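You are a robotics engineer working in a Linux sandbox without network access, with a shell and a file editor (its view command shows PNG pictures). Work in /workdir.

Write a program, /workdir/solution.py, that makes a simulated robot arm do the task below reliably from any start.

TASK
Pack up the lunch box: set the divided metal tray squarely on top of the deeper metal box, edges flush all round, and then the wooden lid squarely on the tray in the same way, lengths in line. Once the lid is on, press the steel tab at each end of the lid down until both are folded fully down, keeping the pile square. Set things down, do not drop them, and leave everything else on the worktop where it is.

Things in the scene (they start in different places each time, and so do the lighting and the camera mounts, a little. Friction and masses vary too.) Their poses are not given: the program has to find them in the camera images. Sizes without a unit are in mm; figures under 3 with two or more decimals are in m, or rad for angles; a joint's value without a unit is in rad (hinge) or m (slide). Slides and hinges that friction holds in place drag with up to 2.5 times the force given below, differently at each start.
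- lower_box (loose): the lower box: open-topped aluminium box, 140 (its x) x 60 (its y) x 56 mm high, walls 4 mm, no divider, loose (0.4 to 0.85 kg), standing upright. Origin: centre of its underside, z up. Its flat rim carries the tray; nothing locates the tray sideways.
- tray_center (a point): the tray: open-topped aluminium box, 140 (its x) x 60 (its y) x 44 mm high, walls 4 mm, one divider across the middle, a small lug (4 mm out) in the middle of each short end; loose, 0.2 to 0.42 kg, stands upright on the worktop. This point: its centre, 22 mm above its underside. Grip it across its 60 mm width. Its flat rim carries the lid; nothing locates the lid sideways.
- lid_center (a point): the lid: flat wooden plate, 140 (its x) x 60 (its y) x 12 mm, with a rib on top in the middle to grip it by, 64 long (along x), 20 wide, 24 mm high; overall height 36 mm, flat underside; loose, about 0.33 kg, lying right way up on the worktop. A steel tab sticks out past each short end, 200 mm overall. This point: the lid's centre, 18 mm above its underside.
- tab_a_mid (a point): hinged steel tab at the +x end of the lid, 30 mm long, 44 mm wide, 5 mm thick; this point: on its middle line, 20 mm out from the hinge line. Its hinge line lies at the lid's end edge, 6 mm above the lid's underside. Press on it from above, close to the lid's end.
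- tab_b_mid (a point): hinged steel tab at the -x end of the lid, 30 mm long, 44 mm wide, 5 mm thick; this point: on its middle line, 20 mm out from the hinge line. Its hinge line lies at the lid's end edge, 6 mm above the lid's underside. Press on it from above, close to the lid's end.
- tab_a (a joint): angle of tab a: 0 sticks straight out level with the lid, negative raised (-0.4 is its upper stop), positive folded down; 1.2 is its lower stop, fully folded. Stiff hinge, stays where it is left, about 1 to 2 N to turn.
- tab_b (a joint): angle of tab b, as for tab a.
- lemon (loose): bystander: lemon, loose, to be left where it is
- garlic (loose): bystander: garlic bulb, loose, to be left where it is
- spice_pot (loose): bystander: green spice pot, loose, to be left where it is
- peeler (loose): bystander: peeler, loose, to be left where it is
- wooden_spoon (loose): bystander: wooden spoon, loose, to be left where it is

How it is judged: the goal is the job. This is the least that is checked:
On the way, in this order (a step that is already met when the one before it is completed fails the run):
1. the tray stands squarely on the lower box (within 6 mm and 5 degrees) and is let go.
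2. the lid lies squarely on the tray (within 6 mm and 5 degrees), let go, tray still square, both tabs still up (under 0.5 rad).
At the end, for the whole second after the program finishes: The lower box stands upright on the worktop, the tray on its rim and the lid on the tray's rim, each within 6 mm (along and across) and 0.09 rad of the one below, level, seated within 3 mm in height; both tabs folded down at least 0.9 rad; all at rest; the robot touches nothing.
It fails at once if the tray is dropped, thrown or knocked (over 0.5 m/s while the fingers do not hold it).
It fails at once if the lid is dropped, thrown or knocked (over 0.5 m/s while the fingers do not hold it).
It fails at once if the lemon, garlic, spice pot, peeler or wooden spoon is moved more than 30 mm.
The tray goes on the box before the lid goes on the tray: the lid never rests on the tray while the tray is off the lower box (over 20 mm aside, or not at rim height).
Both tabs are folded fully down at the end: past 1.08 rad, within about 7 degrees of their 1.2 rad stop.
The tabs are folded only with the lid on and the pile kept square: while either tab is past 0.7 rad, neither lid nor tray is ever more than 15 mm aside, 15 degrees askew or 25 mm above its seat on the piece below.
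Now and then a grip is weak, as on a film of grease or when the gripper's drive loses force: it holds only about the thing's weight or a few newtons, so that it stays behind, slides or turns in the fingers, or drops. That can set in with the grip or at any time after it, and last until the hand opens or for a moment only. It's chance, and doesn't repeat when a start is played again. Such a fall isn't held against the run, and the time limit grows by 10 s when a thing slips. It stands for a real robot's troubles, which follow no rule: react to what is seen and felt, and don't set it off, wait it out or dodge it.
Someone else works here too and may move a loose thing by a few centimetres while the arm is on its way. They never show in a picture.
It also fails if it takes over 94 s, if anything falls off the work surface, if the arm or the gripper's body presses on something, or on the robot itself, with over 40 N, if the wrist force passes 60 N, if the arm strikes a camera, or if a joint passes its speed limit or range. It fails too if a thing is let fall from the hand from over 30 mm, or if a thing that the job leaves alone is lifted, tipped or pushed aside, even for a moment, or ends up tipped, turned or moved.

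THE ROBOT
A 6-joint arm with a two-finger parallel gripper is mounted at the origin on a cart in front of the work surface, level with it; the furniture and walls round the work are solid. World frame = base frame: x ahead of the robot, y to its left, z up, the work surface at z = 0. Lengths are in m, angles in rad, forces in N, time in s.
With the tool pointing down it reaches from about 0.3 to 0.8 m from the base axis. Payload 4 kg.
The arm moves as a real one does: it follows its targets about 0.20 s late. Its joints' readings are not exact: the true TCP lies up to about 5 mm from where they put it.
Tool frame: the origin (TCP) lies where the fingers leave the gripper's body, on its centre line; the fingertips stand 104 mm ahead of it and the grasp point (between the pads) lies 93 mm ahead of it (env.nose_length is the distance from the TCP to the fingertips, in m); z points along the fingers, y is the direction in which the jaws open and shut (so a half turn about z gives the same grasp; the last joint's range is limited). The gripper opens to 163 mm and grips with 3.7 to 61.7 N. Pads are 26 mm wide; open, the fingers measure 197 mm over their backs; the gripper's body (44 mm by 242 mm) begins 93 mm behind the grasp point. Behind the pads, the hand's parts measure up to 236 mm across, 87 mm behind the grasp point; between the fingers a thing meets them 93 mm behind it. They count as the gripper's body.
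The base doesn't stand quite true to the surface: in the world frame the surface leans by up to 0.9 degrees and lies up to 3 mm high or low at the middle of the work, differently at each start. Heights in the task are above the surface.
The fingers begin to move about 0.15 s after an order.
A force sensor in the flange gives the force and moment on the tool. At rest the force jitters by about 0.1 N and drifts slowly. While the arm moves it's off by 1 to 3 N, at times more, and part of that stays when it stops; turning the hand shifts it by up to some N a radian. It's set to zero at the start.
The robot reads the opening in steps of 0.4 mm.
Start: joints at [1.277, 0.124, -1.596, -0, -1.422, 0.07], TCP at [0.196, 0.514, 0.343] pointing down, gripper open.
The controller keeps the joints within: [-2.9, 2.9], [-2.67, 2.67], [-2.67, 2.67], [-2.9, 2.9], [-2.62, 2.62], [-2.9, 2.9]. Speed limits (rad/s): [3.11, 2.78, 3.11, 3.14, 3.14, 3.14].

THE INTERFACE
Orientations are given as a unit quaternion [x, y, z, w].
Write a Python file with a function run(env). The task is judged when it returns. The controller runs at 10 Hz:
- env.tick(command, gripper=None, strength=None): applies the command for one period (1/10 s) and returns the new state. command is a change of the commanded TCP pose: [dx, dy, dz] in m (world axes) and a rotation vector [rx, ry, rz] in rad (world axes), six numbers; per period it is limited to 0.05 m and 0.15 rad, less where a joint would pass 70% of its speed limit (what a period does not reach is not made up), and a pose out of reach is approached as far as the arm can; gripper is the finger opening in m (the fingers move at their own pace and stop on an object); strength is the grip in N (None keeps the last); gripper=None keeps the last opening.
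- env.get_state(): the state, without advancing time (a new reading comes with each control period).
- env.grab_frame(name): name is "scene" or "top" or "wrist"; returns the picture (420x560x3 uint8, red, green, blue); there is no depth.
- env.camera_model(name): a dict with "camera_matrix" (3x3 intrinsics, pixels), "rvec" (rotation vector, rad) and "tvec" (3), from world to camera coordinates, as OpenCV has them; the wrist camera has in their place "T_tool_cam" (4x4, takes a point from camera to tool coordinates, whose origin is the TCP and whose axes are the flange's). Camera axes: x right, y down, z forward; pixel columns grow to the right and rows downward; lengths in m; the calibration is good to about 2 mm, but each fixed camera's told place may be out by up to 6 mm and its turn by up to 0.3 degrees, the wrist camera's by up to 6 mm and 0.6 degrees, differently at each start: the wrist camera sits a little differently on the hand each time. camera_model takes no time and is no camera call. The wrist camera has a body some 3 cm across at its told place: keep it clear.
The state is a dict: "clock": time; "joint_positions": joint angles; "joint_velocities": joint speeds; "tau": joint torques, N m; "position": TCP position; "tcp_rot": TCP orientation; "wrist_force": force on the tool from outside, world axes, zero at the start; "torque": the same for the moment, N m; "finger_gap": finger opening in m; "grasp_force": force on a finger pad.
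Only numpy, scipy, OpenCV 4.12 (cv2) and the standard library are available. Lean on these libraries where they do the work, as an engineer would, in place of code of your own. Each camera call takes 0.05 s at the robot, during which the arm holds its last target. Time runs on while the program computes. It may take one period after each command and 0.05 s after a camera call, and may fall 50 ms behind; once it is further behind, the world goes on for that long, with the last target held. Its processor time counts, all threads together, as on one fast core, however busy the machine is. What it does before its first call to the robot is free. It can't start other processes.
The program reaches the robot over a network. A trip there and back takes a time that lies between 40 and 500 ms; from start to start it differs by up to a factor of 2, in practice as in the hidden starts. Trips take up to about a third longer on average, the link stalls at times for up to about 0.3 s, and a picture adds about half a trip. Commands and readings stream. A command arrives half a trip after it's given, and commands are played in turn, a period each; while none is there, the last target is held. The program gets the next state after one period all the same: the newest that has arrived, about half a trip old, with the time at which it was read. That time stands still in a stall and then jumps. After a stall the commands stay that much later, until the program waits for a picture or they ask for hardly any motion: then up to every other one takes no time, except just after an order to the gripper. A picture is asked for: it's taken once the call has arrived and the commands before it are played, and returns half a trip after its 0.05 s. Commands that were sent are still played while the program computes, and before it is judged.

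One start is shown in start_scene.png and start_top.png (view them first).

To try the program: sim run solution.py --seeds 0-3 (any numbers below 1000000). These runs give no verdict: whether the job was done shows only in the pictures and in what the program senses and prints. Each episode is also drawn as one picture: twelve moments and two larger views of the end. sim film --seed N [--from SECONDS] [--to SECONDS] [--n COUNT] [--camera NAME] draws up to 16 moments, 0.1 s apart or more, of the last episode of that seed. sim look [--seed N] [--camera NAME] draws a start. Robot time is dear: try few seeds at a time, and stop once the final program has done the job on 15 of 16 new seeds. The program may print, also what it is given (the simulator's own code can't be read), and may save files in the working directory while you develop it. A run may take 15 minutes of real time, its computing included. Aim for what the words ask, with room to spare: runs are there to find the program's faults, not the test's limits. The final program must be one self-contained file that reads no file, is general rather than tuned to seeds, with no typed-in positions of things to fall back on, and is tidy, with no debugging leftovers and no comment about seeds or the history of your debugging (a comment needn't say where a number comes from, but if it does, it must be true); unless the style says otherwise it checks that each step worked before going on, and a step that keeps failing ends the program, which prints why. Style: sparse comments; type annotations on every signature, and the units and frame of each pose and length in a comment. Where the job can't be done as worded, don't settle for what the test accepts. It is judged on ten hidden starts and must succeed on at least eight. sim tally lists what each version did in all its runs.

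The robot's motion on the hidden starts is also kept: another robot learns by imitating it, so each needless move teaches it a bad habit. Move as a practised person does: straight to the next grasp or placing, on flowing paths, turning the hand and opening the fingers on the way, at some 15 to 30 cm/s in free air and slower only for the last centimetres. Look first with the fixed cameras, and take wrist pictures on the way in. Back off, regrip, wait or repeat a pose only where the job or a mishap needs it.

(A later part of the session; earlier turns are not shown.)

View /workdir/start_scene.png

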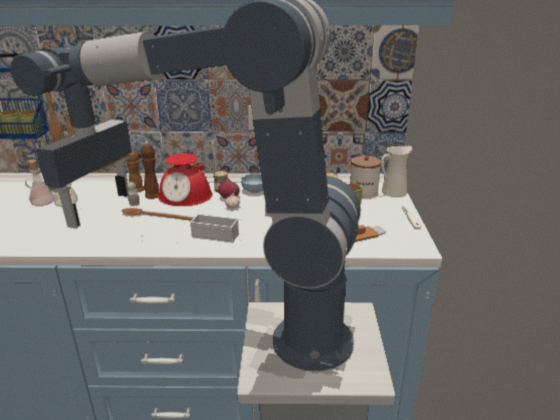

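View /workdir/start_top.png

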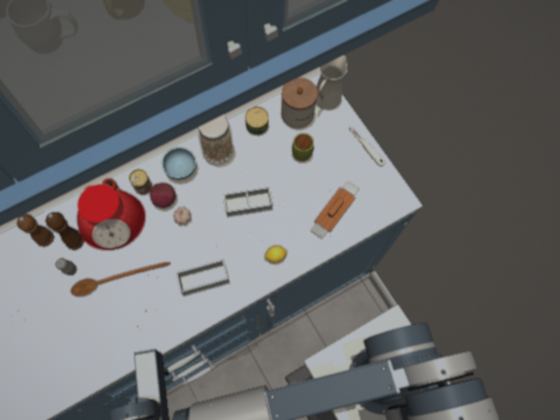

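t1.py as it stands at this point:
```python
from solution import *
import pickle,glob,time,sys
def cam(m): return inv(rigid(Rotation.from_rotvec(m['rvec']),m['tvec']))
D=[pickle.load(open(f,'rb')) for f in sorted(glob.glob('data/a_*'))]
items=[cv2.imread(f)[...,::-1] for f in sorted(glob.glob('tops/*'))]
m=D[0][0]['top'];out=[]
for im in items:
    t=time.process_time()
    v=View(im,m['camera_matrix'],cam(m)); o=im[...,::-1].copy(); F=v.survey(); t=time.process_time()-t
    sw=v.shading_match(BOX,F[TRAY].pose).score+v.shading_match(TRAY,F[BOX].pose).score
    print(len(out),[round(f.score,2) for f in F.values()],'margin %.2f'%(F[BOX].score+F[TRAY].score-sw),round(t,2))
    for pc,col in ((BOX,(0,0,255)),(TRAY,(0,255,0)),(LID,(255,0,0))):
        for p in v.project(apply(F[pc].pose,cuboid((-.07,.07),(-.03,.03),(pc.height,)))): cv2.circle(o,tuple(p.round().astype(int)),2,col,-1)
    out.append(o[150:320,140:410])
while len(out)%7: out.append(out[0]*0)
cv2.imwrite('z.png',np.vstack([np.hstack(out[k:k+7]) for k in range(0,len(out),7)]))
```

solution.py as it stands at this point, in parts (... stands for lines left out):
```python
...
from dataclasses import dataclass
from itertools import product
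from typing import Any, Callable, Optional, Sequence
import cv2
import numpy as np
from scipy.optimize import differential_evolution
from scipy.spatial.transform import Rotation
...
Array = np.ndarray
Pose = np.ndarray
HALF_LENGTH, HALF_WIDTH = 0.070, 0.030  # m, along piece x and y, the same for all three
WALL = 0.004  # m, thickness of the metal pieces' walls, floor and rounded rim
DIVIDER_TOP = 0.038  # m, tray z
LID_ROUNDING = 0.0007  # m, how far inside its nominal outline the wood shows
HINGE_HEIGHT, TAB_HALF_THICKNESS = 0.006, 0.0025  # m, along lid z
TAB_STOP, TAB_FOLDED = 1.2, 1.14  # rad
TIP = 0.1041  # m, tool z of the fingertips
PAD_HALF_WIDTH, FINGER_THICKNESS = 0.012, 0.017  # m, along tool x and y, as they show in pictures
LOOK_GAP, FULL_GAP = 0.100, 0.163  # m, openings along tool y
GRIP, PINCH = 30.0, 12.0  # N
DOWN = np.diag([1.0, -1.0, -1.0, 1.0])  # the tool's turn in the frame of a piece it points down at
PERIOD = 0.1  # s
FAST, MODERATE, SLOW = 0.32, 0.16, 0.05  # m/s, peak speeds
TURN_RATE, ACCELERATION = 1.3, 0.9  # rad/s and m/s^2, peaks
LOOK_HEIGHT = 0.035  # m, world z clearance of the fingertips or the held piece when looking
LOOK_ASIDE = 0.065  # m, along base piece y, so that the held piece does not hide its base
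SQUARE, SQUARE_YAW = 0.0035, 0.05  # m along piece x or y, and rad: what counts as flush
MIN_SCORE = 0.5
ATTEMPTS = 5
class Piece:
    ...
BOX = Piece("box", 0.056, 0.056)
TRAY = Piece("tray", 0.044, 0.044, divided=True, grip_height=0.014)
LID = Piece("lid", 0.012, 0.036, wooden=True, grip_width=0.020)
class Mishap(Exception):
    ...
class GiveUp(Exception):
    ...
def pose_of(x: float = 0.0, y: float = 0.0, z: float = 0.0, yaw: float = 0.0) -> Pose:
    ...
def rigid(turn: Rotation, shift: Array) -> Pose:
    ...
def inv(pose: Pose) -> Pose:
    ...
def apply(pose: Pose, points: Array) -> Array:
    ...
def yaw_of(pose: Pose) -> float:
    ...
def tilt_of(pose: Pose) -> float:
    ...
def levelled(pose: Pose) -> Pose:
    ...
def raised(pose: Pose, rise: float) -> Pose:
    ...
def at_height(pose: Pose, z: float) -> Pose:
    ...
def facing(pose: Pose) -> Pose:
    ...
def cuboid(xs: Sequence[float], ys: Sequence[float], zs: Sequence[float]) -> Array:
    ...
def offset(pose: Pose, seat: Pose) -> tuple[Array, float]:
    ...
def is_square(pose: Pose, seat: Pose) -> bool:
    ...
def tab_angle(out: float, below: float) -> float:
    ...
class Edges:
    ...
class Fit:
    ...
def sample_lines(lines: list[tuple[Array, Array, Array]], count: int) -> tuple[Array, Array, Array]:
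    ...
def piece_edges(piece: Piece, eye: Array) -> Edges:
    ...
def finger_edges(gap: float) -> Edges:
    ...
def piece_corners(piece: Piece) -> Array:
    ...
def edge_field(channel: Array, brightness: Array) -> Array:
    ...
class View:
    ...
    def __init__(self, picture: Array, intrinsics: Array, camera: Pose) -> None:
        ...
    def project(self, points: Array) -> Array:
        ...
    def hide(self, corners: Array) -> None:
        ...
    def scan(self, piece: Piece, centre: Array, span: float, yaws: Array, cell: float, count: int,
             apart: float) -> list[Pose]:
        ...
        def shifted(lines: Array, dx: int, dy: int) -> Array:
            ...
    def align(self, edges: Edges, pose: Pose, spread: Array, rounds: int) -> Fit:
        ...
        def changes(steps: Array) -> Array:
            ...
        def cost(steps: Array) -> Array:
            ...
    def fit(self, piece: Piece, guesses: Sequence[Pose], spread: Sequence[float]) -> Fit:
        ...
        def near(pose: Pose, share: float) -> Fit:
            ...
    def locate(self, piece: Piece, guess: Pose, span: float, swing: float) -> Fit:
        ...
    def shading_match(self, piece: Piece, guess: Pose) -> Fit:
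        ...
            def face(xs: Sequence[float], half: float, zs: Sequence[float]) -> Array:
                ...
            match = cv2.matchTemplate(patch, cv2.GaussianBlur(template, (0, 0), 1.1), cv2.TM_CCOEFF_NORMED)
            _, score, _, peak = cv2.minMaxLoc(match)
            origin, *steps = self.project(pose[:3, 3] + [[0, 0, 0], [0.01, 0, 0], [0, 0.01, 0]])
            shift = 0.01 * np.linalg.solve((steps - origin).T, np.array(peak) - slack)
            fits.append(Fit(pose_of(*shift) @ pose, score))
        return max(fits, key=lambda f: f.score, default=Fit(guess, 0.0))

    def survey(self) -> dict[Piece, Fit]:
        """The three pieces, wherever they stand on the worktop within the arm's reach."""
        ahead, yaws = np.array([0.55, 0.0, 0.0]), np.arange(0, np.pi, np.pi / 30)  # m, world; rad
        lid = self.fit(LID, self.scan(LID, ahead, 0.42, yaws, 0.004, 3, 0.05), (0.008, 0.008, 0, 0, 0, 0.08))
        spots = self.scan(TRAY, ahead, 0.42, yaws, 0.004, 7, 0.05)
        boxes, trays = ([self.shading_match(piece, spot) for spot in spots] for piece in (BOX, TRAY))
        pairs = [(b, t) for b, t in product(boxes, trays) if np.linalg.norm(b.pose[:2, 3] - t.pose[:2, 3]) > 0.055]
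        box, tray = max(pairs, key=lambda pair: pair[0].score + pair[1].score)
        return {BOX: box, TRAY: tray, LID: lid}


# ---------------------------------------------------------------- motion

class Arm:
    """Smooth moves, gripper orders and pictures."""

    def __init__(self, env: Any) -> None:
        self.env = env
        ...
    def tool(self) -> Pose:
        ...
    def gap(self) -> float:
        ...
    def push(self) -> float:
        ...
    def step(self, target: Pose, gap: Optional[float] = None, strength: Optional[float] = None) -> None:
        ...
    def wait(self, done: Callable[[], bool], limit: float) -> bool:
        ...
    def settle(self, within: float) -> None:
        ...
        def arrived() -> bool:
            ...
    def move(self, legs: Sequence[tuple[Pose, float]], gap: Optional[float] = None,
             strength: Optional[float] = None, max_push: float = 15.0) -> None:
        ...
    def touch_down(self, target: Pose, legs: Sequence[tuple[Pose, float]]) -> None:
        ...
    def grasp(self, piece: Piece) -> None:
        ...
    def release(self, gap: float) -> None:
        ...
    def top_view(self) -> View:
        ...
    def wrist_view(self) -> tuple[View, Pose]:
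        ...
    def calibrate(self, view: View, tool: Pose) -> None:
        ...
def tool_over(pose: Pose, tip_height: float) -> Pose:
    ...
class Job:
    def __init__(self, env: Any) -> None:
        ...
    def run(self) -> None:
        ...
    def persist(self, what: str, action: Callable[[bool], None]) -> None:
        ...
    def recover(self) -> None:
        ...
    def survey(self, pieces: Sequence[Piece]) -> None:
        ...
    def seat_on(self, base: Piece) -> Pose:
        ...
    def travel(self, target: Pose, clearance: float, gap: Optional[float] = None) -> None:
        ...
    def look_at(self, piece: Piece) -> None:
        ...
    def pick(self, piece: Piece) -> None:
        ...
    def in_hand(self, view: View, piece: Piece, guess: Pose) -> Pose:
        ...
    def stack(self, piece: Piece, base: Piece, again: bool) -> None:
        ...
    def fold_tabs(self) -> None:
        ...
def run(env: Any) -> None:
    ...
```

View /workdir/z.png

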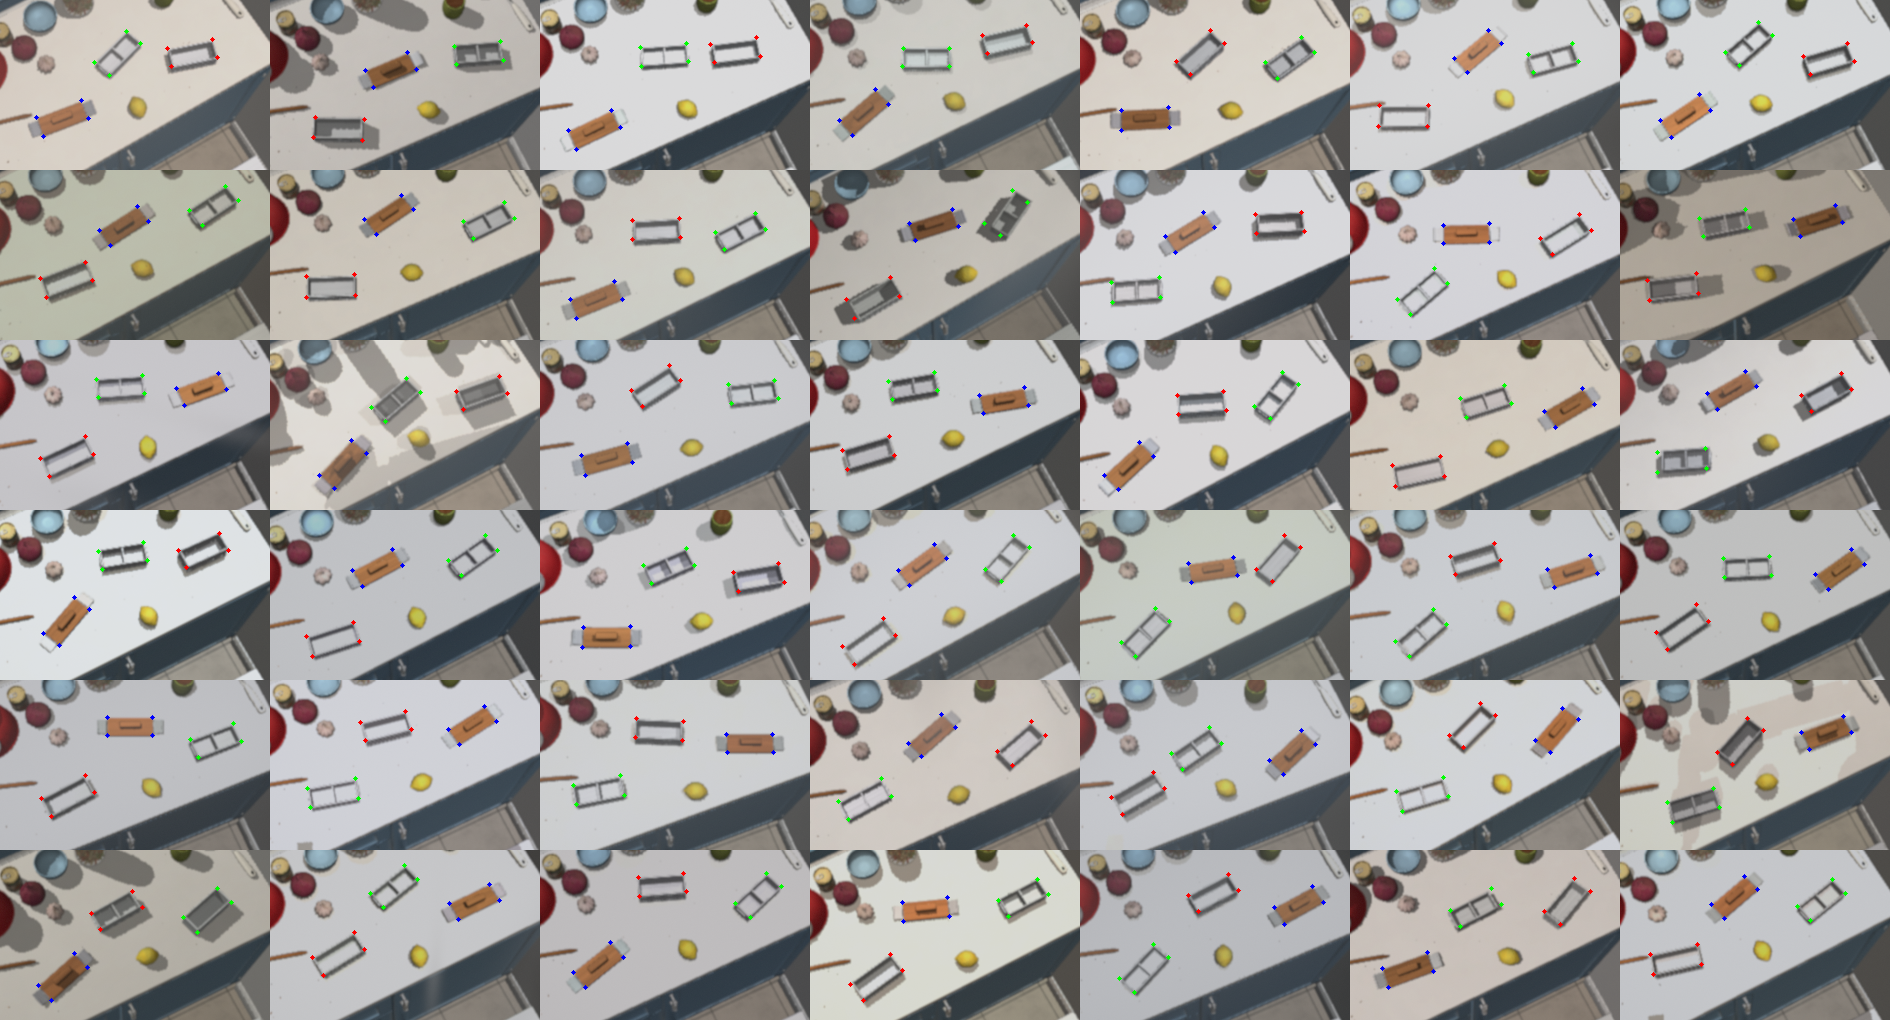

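```bash
cd /workdir; python3 - <<'E'
s=open('solution.py').read()
a=s.index("    def survey(self) -> dict");b=s.index("# ---------------------------------------------------------------- motion")
s=s[:a]+'''    def divider_mark(self, pose: Pose) -> float:
        """Contrast of the strongest thin stripe across the middle of a metal piece at pose (world)."""
        points = cuboid(np.arange(-0.018, 0.0181, 0.001), np.linspace(-0.018, 0.018, 13), (DIVIDER_TOP - 0.005,))
        patch = cv2.remap(self.brightness, self.project(apply(pose, points)).reshape(-1, 13, 2), None, cv2.INTER_LINEAR)
        profile, step = np.log(patch + 10).mean(axis=1), 7
        before, after = profile[step:-step] - profile[:-2 * step], profile[step:-step] - profile[2 * step:]
        return float(np.sqrt(np.maximum(before * after, 0)).max())

    def survey(self) -> dict[Piece, Fit]:
        """The three pieces, wherever they stand on the worktop within the arm's reach."""
        ahead, yaws = np.array([0.55, 0.0, 0.0]), np.arange(0, np.pi, np.pi / 30)  # m, world; rad
        lid = self.fit(LID, self.scan(LID, ahead, 0.42, yaws, 0.004, 3, 0.05), (0.008, 0.008, 0, 0, 0, 0.08))
        spots = [spot for spot in self.scan(TRAY, ahead, 0.42, yaws, 0.004, 8, 0.05)
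                 if np.linalg.norm(spot[:2, 3] - lid.pose[:2, 3]) > 0.055]
        matches = [{piece: self.shading_match(piece, spot) for piece in (BOX, TRAY)} for spot in spots]
        matches.sort(key=lambda m: -m[BOX].score - m[TRAY].score)
        first = matches[0]
        second = next((m for m in matches if np.linalg.norm((m[BOX].pose - first[BOX].pose)[:2, 3]) > 0.055), first)
        self.dbg = [(round(m[BOX].score + m[TRAY].score, 2), *(m[BOX].pose[:2, 3]*1000).round().tolist()) for m in matches[:4]], [(round(m[TRAY].score - m[BOX].score,2), round(self.divider_mark(m[TRAY].pose),2)) for m in (first, second)]
        box, tray = sorted((first, second),
                           key=lambda m: m[TRAY].score - m[BOX].score + self.divider_mark(m[TRAY].pose))
        return {BOX: box[BOX], TRAY: tray[TRAY], LID: lid}


'''+s[b:]
open('solution.py','w').write(s)
s=open('t1.py').read()
s=s.replace("print(len(out),[round(f.score,2) for f in F.values()],'margin %.2f'%(F[BOX].score+F[TRAY].score-sw),round(t,2))","print(len(out),v.dbg)")
open('t1.py','w').write(s)
E
OMP_NUM_THREADS=1 python3 t1.py
cat > go.sh <<'E'
#!/bin/bash
cat solution.py harness.py > dev.py; [ -n "$2" ] && echo "$2" >> dev.py
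sim run dev.py --seeds $1
E
chmod +x go.sh; ./go.sh 1 INSPECT=True
```

```text
0 ([(1.84, 606.0, 69.0), (1.84, 504.0, -129.0), (0.33, 954.0, 287.0), (0.26, 232.0, -153.0)], [(0.07, 0.3), (-0.04, 0.0)])
1 ([(1.43, 481.0, -177.0), (1.34, 460.0, 296.0), (1.0, 444.0, 273.0), (0.51, 323.0, 557.0)], [(-0.03, 0.14), (-0.04, 0.04)])
2 ([(1.91, 593.0, 55.0), (1.9, 508.0, -142.0), (0.75, 317.0, 331.0), (0.35, 971.0, 156.0)], [(0.03, 0.11), (-0.04, 0.0)])
3 ([(1.87, 536.0, -164.0), (1.87, 595.0, 80.0), (0.71, 326.0, 310.0), (0.26, 231.0, -117.0)], [(-0.05, 0.0), (0.03, 0.05)])
4 ([(1.82, 603.0, 62.0), (1.72, 469.0, -170.0), (0.64, 295.0, 326.0), (0.29, 583.0, -377.0)], [(-0.04, 0.0), (0.08, 0.43)])
5 ([(1.88, 478.0, -149.0), (1.8, 514.0, 320.0), (0.65, 313.0, 323.0), (0.25, 206.0, -99.0)], [(0.04, 0.31), (-0.07, 0.01)])
6 ([(1.9, 620.0, 25.0), (1.86, 466.0, -164.0), (0.73, 321.0, 316.0), (0.4, 336.0, 543.0)], [(0.04, 0.42), (-0.07, 0.0)])
7 ([(1.86, 526.0, -213.0), (1.82, 515.0, 279.0), (1.01, 528.0, -244.0), (0.71, 308.0, 311.0)], [(0.03, 0.35), (-0.05, 0.01)])
8 ([(1.83, 505.0, 302.0), (1.81, 480.0, -207.0), (0.66, 324.0, 314.0), (0.49, 80.0, -58.0)], [(-0.03, 0.0), (0.07, 0.38)])
9 ([(1.89, 591.0, 82.0), (1.84, 474.0, -141.0), (0.68, 304.0, 319.0), (0.24, 212.0, -149.0)], [(-0.01, 0.01), (0.07, 0.45)])
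10 ([(1.24, 530.0, -154.0), (1.24, 530.0, -150.0), (0.91, 471.0, 311.0), (0.91, 473.0, 346.0)], [(0.02, 0.1), (-0.02, 0.01)])
11 ([(1.75, 504.0, 319.0), (1.75, 495.0, -148.0), (0.38, 954.0, 297.0), (0.3, 953.0, 252.0)], [(0.01, 0.06), (-0.06, 0.01)])
12 ([(1.9, 476.0, 279.0), (1.85, 441.0, -174.0), (0.41, 932.0, -77.0), (0.33, 942.0, 138.0)], [(0.01, 0.1), (-0.08, 0.0)])
13 ([(1.37, 624.0, 99.0), (1.3, 513.0, 322.0), (1.05, 618.0, 69.0), (0.94, 492.0, 266.0)], [(0.0, 0.1), (-0.01, 0.0)])
14 ([(1.93, 621.0, 52.0), (1.89, 495.0, 285.0), (0.75, 321.0, 311.0), (0.64, 730.0, -202.0)], [(-0.01, 0.02), (-0.03, 0.0)])
15 ([(1.22, 480.0, -180.0), (1.02, 575.0, 57.0), (0.7, 312.0, 322.0), (0.59, 548.0, 53.0)], [(0.01, 0.01), (0.03, 0.19)])
16 ([(1.94, 629.0, 64.0), (1.9, 483.0, -190.0), (0.69, 317.0, 327.0), (0.43, 983.0, 285.0)], [(-0.04, 0.0), (0.05, 0.31)])
17 ([(1.85, 646.0, 99.0), (1.8, 517.0, 303.0), (0.75, 322.0, 332.0), (0.23, 232.0, -89.0)], [(-0.0, 0.22), (-0.04, 0.01)])
18 ([(1.82, 494.0, -138.0), (1.75, 571.0, 74.0), (0.68, 293.0, 334.0), (0.15, 206.0, -97.0)], [(0.07, 0.34), (-0.05, 0.01)])
19 ([(1.91, 456.0, 301.0), (1.88, 561.0, 31.0), (0.43, 954.0, 285.0), (0.4, 953.0, 260.0)], [(-0.02, 0.0), (0.03, 0.25)])
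20 ([(1.56, 487.0, -167.0), (1.47, 494.0, 302.0), (1.43, 486.0, -162.0), (0.65, 324.0, 320.0)], [(-0.07, 0.0), (-0.01, 0.2)])
21 ([(1.89, 620.0, 45.0), (1.78, 526.0, -178.0), (0.71, 308.0, 321.0), (0.61, 51.0, -114.0)], [(-0.02, 0.17), (-0.09, 0.01)])
22 ([(1.93, 467.0, 311.0), (1.85, 513.0, -172.0), (0.75, 303.0, 320.0), (0.46, 180.0, -60.0)], [(-0.02, 0.0), (0.09, 0.48)])
23 ([(1.76, 431.0, -176.0), (1.7, 583.0, 43.0), (0.44, 952.0, 264.0), (0.41, 956.0, 312.0)], [(-0.06, 0.0), (0.03, 0.15)])
24 ([(1.84, 467.0, 323.0), (1.81, 515.0, -153.0), (0.73, 313.0, 307.0), (0.25, 238.0, -118.0)], [(-0.01, 0.01), (0.1, 0.26)])
25 ([(1.85, 483.0, 298.0), (1.85, 510.0, -154.0), (0.71, 308.0, 322.0), (0.22, 212.0, -149.0)], [(0.02, 0.1), (-0.09, 0.0)])
26 ([(1.92, 473.0, 284.0), (1.89, 608.0, 43.0), (0.41, 328.0, 547.0), (0.33, 990.0, 355.0)], [(0.01, 0.19), (-0.05, 0.01)])
27 ([(1.87, 585.0, 48.0), (1.87, 501.0, 298.0), (0.42, 953.0, -20.0), (0.41, 955.0, 2.0)], [(0.01, 0.11), (-0.01, 0.0)])
28 ([(1.89, 453.0, -182.0), (1.89, 497.0, 281.0), (0.85, 331.0, 468.0), (0.7, 310.0, 328.0)], [(0.06, 0.38), (-0.01, 0.01)])
29 ([(1.97, 627.0, 65.0), (1.86, 510.0, 293.0), (0.73, 326.0, 314.0), (0.43, 51.0, -53.0)], [(-0.01, 0.0), (0.03, 0.14)])
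30 ([(1.87, 613.0, 61.0), (1.75, 525.0, 301.0), (0.64, 323.0, 326.0), (0.26, 183.0, -137.0)], [(-0.01, 0.01), (0.01, 0.25)])
31 ([(1.84, 450.0, -165.0), (1.78, 505.0, 321.0), (0.7, 292.0, 329.0), (0.32, 948.0, 22.0)], [(-0.11, 0.0), (0.0, 0.04)])
32 ([(1.86, 563.0, 92.0), (1.72, 517.0, 305.0), (0.63, 314.0, 340.0), (0.48, 156.0, -30.0)], [(-0.01, 0.25), (-0.04, 0.01)])
33 ([(1.91, 621.0, 46.0), (1.91, 495.0, 270.0), (0.49, 36.0, -141.0), (0.38, 955.0, 362.0)], [(-0.07, 0.0), (0.02, 0.08)])
34 ([(1.4, 578.0, 75.0), (1.28, 465.0, 281.0), (0.96, 566.0, 92.0), (0.76, 318.0, 437.0)], [(-0.02, 0.0), (-0.02, 0.1)])
35 ([(1.29, 585.0, 83.0), (1.09, 465.0, -160.0), (1.05, 577.0, 74.0), (0.78, 448.0, -170.0)], [(-0.03, 0.19), (0.02, 0.0)])
36 ([(1.89, 528.0, 266.0), (1.88, 645.0, 29.0), (0.86, 324.0, 432.0), (0.68, 314.0, 312.0)], [(-0.02, 0.01), (0.06, 0.46)])
37 ([(1.93, 652.0, 32.0), (1.84, 493.0, -210.0), (0.7, 318.0, 314.0), (0.41, 50.0, -111.0)], [(-0.03, 0.0), (0.1, 0.41)])
38 ([(1.79, 492.0, -195.0), (1.66, 468.0, 299.0), (0.74, 293.0, 305.0), (0.37, 947.0, -39.0)], [(0.02, 0.45), (-0.04, 0.01)])
39 ([(1.92, 613.0, 13.0), (1.89, 495.0, 296.0), (0.68, 318.0, 318.0), (0.42, 341.0, 553.0)], [(-0.04, 0.0), (0.02, 0.2)])
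40 ([(1.76, 584.0, 56.0), (1.6, 476.0, -199.0), (0.75, 309.0, 315.0), (0.38, 954.0, -19.0)], [(0.03, 0.23), (-0.1, 0.0)])
41 ([(1.9, 529.0, 306.0), (1.86, 502.0, -161.0), (0.71, 314.0, 332.0), (0.22, 224.0, -141.0)], [(-0.03, 0.0), (0.09, 0.45)])
seed 1: ran (27.81 s, 0.64 s of it while the program computed)
  peaks (forces smoothed over 0.04 s; joint_speed as a share of its limit): {'wrist_N': 15.82, 'joint_speed': 0.58}
  printed:
      0.1 #0 lid 0.73 (496.6 334.9 0.0) yaw 91.8 tilt 0.0  d 
      calib True [-3.4 -3.1 -3. ]
      4.3 #1 tray 0.69 (503.0 -210.6 5.0) yaw 84.2 tilt 0.0  d 
      8.0 #2 tray 0.57 (534.4 38.2 87.0) yaw 114.0 tilt 0.0  d [-1.  -0.2 -4.4]
      8.0 #2 box 0.72 (603.7 50.7 -0.7) yaw 112.0 tilt 0.0  d 
      touch 1.3 mm vs expected
      10.1 #3 tray 0.59 (604.6 50.9 56.0) yaw 112.0 tilt 0.0  d [-0.1 -0.  -0.3]
      12.3 #4 lid 0.82 (503.6 325.0 0.6) yaw 90.9 tilt 0.0  d 
      16.1 #5 lid 0.75 (544.4 26.7 134.9) yaw 111.9 tilt 0.0  d [-0.6 -0.3 -0.6]
      16.1 #5 tray 0.69 (605.1 49.5 55.0) yaw 111.9 tilt 0.0  d 
      touch 1.1 mm vs expected
      18.2 #6 lid 0.77 (605.4 49.5 100.1) yaw 112.0 tilt 0.0  d [0.  0.2 0.3]
      20.7 #7 lid 0.79 (605.3 48.8 99.2) yaw 112.0 tilt 0.0  d [-0.6  0.4 -0.9]
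    tab 0.15918 0.018619282331651943 1.2148274062421325
      24.2 #8 lid 0.77 (604.9 49.1 99.9) yaw 112.1 tilt 0.0  d [0.4 0.2 0.7]
    The lunch box is packed.
      end 24.175
      key 0.33084
seed 1 drawn, picture: /workdir/pics/film_5_1.png
1 run
```

```bash
cd /workdir; cat > show.py <<'E'
from solution import *
import pickle,sys
L=pickle.load(open(f'data/r_{sys.argv[1]}.pkl','rb'))
ims=[cv2.resize((255*(f[1][...,::-1]/255)**.75).astype('u1'),None,fx=1.2,fy=1.2) for f in L['frames']]
for i,n,pose,sc,cam,K in L['fits']:
    pc={'box':BOX,'tray':TRAY,'lid':LID}[n]; v=View(L['frames'][i][1],K,cam)
    for p in v.project(apply(pose,piece_edges(pc,apply(inv(pose),cam[:3,3])).points)): cv2.circle(ims[i],tuple(((p+.5)*1.2-.5).round().astype(int)),1,{'box':(0,0,255),'tray':(0,255,0),'lid':(255,0,0)}[n],-1)
for i,im in enumerate(ims): cv2.putText(im,f"#{i} {L['frames'][i][2]['clock']:.1f}",(5,20),0,.7,(0,255,255),2)
if len(sys.argv)>2: ims=[ims[int(k)] for k in sys.argv[2].split(',')]
else: ims=ims[1:]
while len(ims)%3: ims.append(ims[0]*0)
cv2.imwrite('z.png',np.vstack([np.hstack(ims[k:k+3]) for k in range(0,len(ims),3)]))
E
cat > tr.py <<'E'
import pickle,sys,numpy as np
L=pickle.load(open(f'data/r_{sys.argv[1]}.pkl','rb'));p=np.array([0.19567,0.51398,0.34229])
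for c,g,f,s in L['ticks']:
    p=p+c[:3]
    if any(float(a)<=s['clock']<=float(b) for a,b in zip(sys.argv[2::2],sys.argv[3::2])): print('%.2f'%s['clock'],(p*1000).round(1),((s['position']-p)*1000).round(1),s['wrist_force'].round(1),'gap %.1f gf %.1f'%(s['finger_gap']*1000,s['grasp_force']),g or '')
E
python3 show.py 0.33084; python3 tr.py 0.33084 3.6 6.6 7.4 10.3 16.8 18.3 20.6 24.3
```

View /workdir/z.png

```text
3.60 [ 485.8 -172.1  188.3] [-16.3  33.4   7.7] [ 1.1  0.5 -1.2] gap 100.1 gf 0.0 
3.70 [ 490.  -181.9  186.1] [-14.2  28.    6.5] [ 0.7  0.8 -1.3] gap 100.1 gf 0.0 
3.80 [ 493.1 -189.1  184.4] [-11.5  22.3   5.3] [ 1.5  1.5 -0.3] gap 100.1 gf 0.0 
3.90 [ 495.  -193.6  183.4] [-7.9 16.   4.1] [ 0.2  1.1 -0.1] gap 100.1 gf 0.0 
4.00 [ 495.6 -195.1  183.1] [-4.6  9.5  2.5] [ 0.7  1.5 -0.9] gap 100.1 gf 0.0 
4.10 [ 495.6 -195.1  183.1] [-2.2  4.3  1.1] [ 0.9  1.4 -0.8] gap 100.1 gf 0.0 
4.20 [ 495.6 -195.1  183.1] [-1.   1.7  0.6] [ 0.8  0.5 -0.1] gap 100.1 gf 0.0 
4.53 [ 496.6 -197.2  181.1] [-1.1  2.3  2.8] [ 0.3  1.3 -0.7] gap 100.1 gf 0.0 0.094
4.63 [ 498.9 -202.   176.4] [-3.1  6.6  7. ] [0.8 1.4 0.1] gap 99.7 gf 0.0 
4.73 [ 501.3 -207.2  167.8] [-4.4  9.6 13.9] [1.  1.7 0.5] gap 94.8 gf 0.0 
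4.83 [ 502.8 -210.3  156.3] [-3.9  9.  21.1] [0.9 1.4 1.2] gap 94.0 gf 0.0 
4.93 [ 503.  -210.6  145.3] [-1.8  4.8 24.1] [0.6 1.  0.3] gap 94.0 gf 0.0 
5.03 [ 503.  -210.6  134.6] [-0.7  1.7 24. ] [0.3 0.8 0.7] gap 94.0 gf 0.0 
5.13 [ 503.  -210.6  126.4] [ 0.9  0.1 22.3] [1.7 1.1 0.5] gap 94.0 gf 0.0 
5.23 [ 503.  -210.6  123.1] [ 1.8 -0.5 16.4] [ 1.3  2.5 -0. ] gap 94.0 gf 0.0 
5.33 [ 503.  -210.6  123.1] [ 0.8 -0.1  7.8] [ 0.4  1.  -0.2] gap 94.0 gf 0.0 
5.43 [ 503.  -210.6  123.1] [-0.   0.1  2.7] [ 0.7  0.3 -0.5] gap 94.0 gf 0.0 
5.53 [ 503.  -210.6  123.1] [0.2 0.1 1.4] [1.3 1.3 0.3] gap 93.6 gf 0.0 
5.63 [ 503.  -210.6  123.1] [ 0.5 -0.   1.4] [0.7 1.2 0.4] gap 80.3 gf 0.0 
5.73 [ 503.  -210.6  123.1] [ 0.5 -0.1  1.3] [-8.2  2.7  2.5] gap 61.4 gf 0.9 
5.83 [ 503.  -210.6  123.1] [ 0.6 -0.1  1.3] [0.3 1.4 6.8] gap 59.9 gf 30.0 
5.93 [ 503.  -210.6  126.9] [ 0.6 -0.1 -2.5] [0.2 1.5 8.1] gap 59.9 gf 30.0 
6.03 [ 503.  -210.6  137. ] [  0.6  -0.1 -12.6] [0.1 1.5 8.3] gap 59.9 gf 30.0 
6.13 [ 503.  -210.6  151.1] [ -0.5   0.3 -25.7] [ 1.3  1.4 -3.3] gap 59.9 gf 29.9 
6.23 [ 503.1 -209.7  167.3] [ -2.9   0.2 -35.5] [ 0.5  2.1 -3.6] gap 59.9 gf 29.9 
6.33 [ 504.  -202.3  183.2] [ -3.6  -7.3 -37.9] [ 0.3  1.  -4.1] gap 59.9 gf 29.9 
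6.43 [ 505.7 -188.5  196.9] [ -3.6 -21.3 -33.9] [ 1.6  1.  -2.5] gap 59.9 gf 29.9 
6.53 [ 508.1 -169.4  206.2] [ -4.2 -34.9 -26.6] [ 1.1  0.6 -2.6] gap 59.9 gf 29.9 
7.43 [533.5  36.  209.1] [ -4.2 -35.9   2.9] [ 1.7  3.2 -2.6] gap 59.9 gf 29.9 
7.53 [534.   39.9 209.1] [ -2.5 -22.    2.9] [ 1.6  3.1 -3.2] gap 59.9 gf 29.9 
7.63 [534.   39.9 209.1] [-1.  -9.7  2.4] [ 2.3  3.  -2.2] gap 59.9 gf 29.9 
7.73 [534.   39.9 209.1] [-0.3 -3.6  1.4] [ 1.9  3.  -1.7] gap 59.9 gf 29.9 
7.83 [534.   39.9 209.1] [-0.3 -1.5  0.6] [ 1.3  2.9 -2.2] gap 59.9 gf 29.9 
8.17 [537.5  40.5 208.6] [-3.5 -1.   0.9] [ 2.1  2.6 -1.9] gap 59.9 gf 29.9 
8.27 [546.7  42.1 207.4] [-12.1  -2.2   2.1] [ 0.8  2.6 -2.4] gap 59.9 gf 29.9 
8.37 [559.4  44.2 205.7] [-21.4  -3.6   3.7] [ 0.1  2.5 -1.4] gap 59.9 gf 29.9 
8.47 [573.5  46.6 203.8] [-27.5  -4.6   4.8] [ 0.8  2.8 -2. ] gap 59.9 gf 29.9 
8.57 [586.8  48.8 202. ] [-29.3  -4.9   4.9] [ 1.3  2.6 -2.9] gap 59.9 gf 29.9 
8.67 [597.3  50.6 198.5] [-26.9  -4.5   6.1] [ 0.8  2.8 -2.6] gap 59.9 gf 29.9 
8.77 [602.7  51.5 191.2] [-19.6  -3.3  10.8] [ 2.6  3.3 -2.2] gap 59.9 gf 29.9 
8.87 [603.1  51.6 184.1] [-9.5 -1.6 14.1] [ 1.5  2.6 -1.9] gap 59.9 gf 29.9 
8.97 [603.1  51.6 180.8] [-4.  -0.6 11.2] [ 1.8  2.5 -2.6] gap 59.9 gf 29.9 
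9.07 [603.1  51.6 179.8] [-2.1 -0.3  5.9] [ 1.8  2.5 -2.9] gap 59.9 gf 29.9 
9.17 [603.1  51.6 179. ] [-1.  -0.1  3.9] [ 1.6  2.3 -2.2] gap 59.9 gf 29.9 
9.27 [603.1  51.6 178.2] [-0.2  0.   3.7] [ 1.5  3.3 -2.6] gap 59.9 gf 29.9 
9.37 [603.1  51.6 177.4] [0.2 0.1 3.7] [ 1.5  2.7 -2. ] gap 59.9 gf 29.9 
9.47 [603.1  51.6 176.6] [0.5 0.2 3.5] [ 1.9  2.6 -2.4] gap 59.9 gf 29.9 
9.57 [603.1  51.6 175.8] [0.7 0.2 3.3] [1.9 2.3 1.2] gap 59.9 gf 29.9 
9.67 [603.1  51.6 179.1] [ 0.8  0.2 -0.1] [-1.9  2.8 16. ] gap 59.9 gf 30.0 
9.77 [603.1  51.6 179.1] [ 0.8  0.2 -0.1] [-1.8  2.7 16.2] gap 59.9 gf 30.0 0.1
9.87 [603.1  51.6 179.1] [ 0.8  0.2 -0.2] [-0.1  2.6  9.2] gap 60.3 gf 4.9 
9.97 [603.1  51.6 179.1] [ 0.7  0.2 -0.3] [ 1.2  2.7 -0.5] gap 73.5 gf 0.0 
10.18 [603.1  51.6 183.1] [ 0.6  0.2 -4.2] [2.1 2.9 0.3] gap 99.3 gf 0.0 0.1
10.28 [603.1  51.6 192.5] [ -0.    0.1 -13.4] [ 2.2  2.4 -0.1] gap 100.1 gf 0.0 
16.82 [599.9  48.1 240.2] [-23.1 -10.8   7.9] [ 1.2  3.5 -4. ] gap 19.7 gf 29.9 
16.93 [604.4  49.8 232.6] [-16.4  -8.1  12. ] [ 2.3  3.  -2.6] gap 19.7 gf 29.9 
17.02 [604.6  49.9 225.8] [-7.7 -4.5 14.2] [ 2.3  2.7 -2.2] gap 19.7 gf 29.9 
17.12 [604.6  49.9 222.7] [-2.6 -2.  10.9] [ 1.7  3.7 -2.8] gap 19.7 gf 29.9 
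17.23 [604.6  49.9 221.7] [-1.1 -0.9  6.3] [ 1.6  3.5 -4. ] gap 19.7 gf 29.9 
17.32 [604.6  49.9 220.9] [ 0.1 -0.4  4.9] [ 1.7  2.6 -4.2] gap 19.7 gf 29.9 
17.43 [604.6  49.9 220.1] [ 0.9 -0.1  4.9] [ 1.6  2.6 -3.4] gap 19.7 gf 29.9 
17.52 [604.6  49.9 219.3] [1.1 0.  4.6] [ 1.8  2.5 -2.8] gap 19.7 gf 29.9 
17.62 [604.6  49.9 218.5] [ 0.6 -0.   3.6] [ 1.2  3.2 -3.1] gap 19.7 gf 29.9 
17.73 [604.6  49.9 217.7] [ 0.4 -0.   3.1] [1.3 3.7 8. ] gap 19.7 gf 30.0 
17.82 [604.6  49.9 220.8] [ 0.4 -0.  -0. ] [-0.6  3.6 12.5] gap 19.7 gf 30.0 
17.93 [604.6  49.9 220.8] [ 0.5 -0.  -0. ] [-0.7  3.5 12.6] gap 19.7 gf 30.0 0.163
18.02 [604.6  49.9 220.8] [ 0.5 -0.  -0. ] [0.6 3.2 6.5] gap 20.1 gf 3.0 
18.12 [604.6  49.9 220.8] [ 0.4 -0.  -0.2] [1.8 2.6 0.3] gap 33.7 gf 0.0 
20.76 [605.4  49.4 244.7] [0.1 0.6 5.1] [-3.2 -1.3  0.6] gap 163.0 gf 0.0 
20.86 [605.4  49.2 236.7] [ 0.1  0.8 12.8] [-3.  -1.2 -0.3] gap 163.0 gf 0.0 
20.96 [605.3  48.9 226.9] [ 1.2  1.2 20.5] [-2.6 -0.3  0.4] gap 163.0 gf 0.0 
21.06 [605.3  48.8 218.6] [ 1.9  1.4 22.3] [-2.8 -1.3  1. ] gap 163.0 gf 0.0 
21.16 [605.3  48.8 214.4] [ 0.7  1.2 16.3] [-1.9  0.3 -0.1] gap 163.0 gf 0.0 
21.26 [605.3  48.8 210. ] [-0.3  1.1 11.5] [-3.2  0.6 -0.6] gap 163.0 gf 0.0 
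21.36 [605.3  48.8 205.3] [-0.3  1.1 10.6] [-3.3 -1.9  2.8] gap 163.0 gf 1.3 
21.46 [605.3  48.8 200.6] [ 0.1  0.9 11.5] [-4.9  0.   4.1] gap 163.0 gf 1.6 
21.56 [605.3  48.8 196.2] [ 0.3  0.7 11.7] [-4.4  0.1  6.4] gap 163.0 gf 2.6 
21.66 [605.3  48.8 192.6] [ 0.5  0.6 10.7] [-3.7 -0.4  6.8] gap 163.0 gf 2.2 
21.76 [605.3  48.8 190.2] [0.6 0.5 8.8] [-2.2 -0.5  7.3] gap 163.0 gf 2.4 
21.86 [605.3  48.8 189.3] [0.6 0.5 6. ] [-3.3  0.2  6.1] gap 163.0 gf 1.9 
21.96 [605.3  48.8 189.3] [0.5 0.5 3.1] [-3.2 -0.2  3.8] gap 163.0 gf 1.6 
22.06 [605.3  48.8 189.3] [0.3 0.5 1.6] [-2.9  1.9  8.9] gap 163.0 gf 3.4 
22.16 [605.3  48.8 189.3] [0.4 0.5 1.5] [-3.9  1.7 11. ] gap 163.0 gf 3.7 0.14
22.26 [605.3  48.8 189.3] [0.4 0.5 1.5] [-4.8  3.4 10.8] gap 163.0 gf 5.1 
22.36 [605.3  48.8 189.3] [0.4 0.4 1.4] [-3.4  0.8 10. ] gap 159.2 gf 12.9 
22.46 [605.3  48.8 189.3] [0.4 0.4 1.4] [-3.4  0.8  9.9] gap 159.2 gf 12.9 
22.56 [605.3  48.8 189.3] [0.4 0.4 1.4] [-3.3  0.7 10.1] gap 159.2 gf 12.9 
22.66 [605.3  48.8 189.3] [0.4 0.4 1.4] [-3.5  1.  10. ] gap 159.2 gf 12.9 
22.76 [605.3  48.8 189.3] [0.4 0.4 1.4] [-3.5  0.8 10. ] gap 159.2 gf 12.9 
22.86 [605.3  48.8 189.3] [0.4 0.4 1.4] [-3.5  1.1 10.2] gap 159.2 gf 12.9 
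22.96 [605.3  48.8 189.3] [0.4 0.4 1.4] [-3.7  1.  10. ] gap 159.2 gf 12.9 
23.06 [605.3  48.8 189.3] [0.4 0.4 1.4] [-4.1  1.9 10.3] gap 158.0 gf 29.8 0.163
23.16 [605.3  48.8 193. ] [ 0.4  0.4 -2.3] [-3.3  0.9 10.2] gap 158.4 gf 19.9 
23.26 [605.3  48.8 202.6] [  0.2   0.4 -12.3] [-2.4 -0.1 -0.2] gap 162.6 gf 0.0 
23.36 [605.3  48.8 216.2] [ -0.9   0.2 -25.5] [-2.8 -0.5  0.1] gap 163.0 gf 0.0 
23.46 [605.3  48.8 231.8] [ -2.8  -0.3 -35.4] [-3.4 -0.4 -0.9] gap 163.0 gf 0.0 
23.56 [605.3  48.8 247.4] [ -1.6  -0.2 -36.8] [-3.3 -0.1 -1.2] gap 163.0 gf 0.0 
23.66 [605.3  48.8 261. ] [  0.    0.  -32.9] [-3.5 -0.8 -0.4] gap 163.0 gf 0.0 
23.76 [605.3  48.8 270.7] [  0.6   0.1 -26.5] [-2.1 -0.7  0.1] gap 163.0 gf 0.0 
23.86 [605.3  48.8 274.3] [  0.6   0.1 -16.9] [-3.7  0.2 -0.4] gap 163.0 gf 0.0 
23.96 [605.3  48.8 274.3] [ 0.6  0.1 -7.4] [-2.5  0.   0. ] gap 163.0 gf 0.0 
24.06 [605.3  48.8 274.3] [ 0.5  0.1 -2.4] [-3.  -0.6 -0.9] gap 163.0 gf 0.0 
24.27 [605.3  48.8 278. ] [-0.3 -0.  -4.7] [-2.9 -0.2  0.4] gap 163.0 gf 0.0
```

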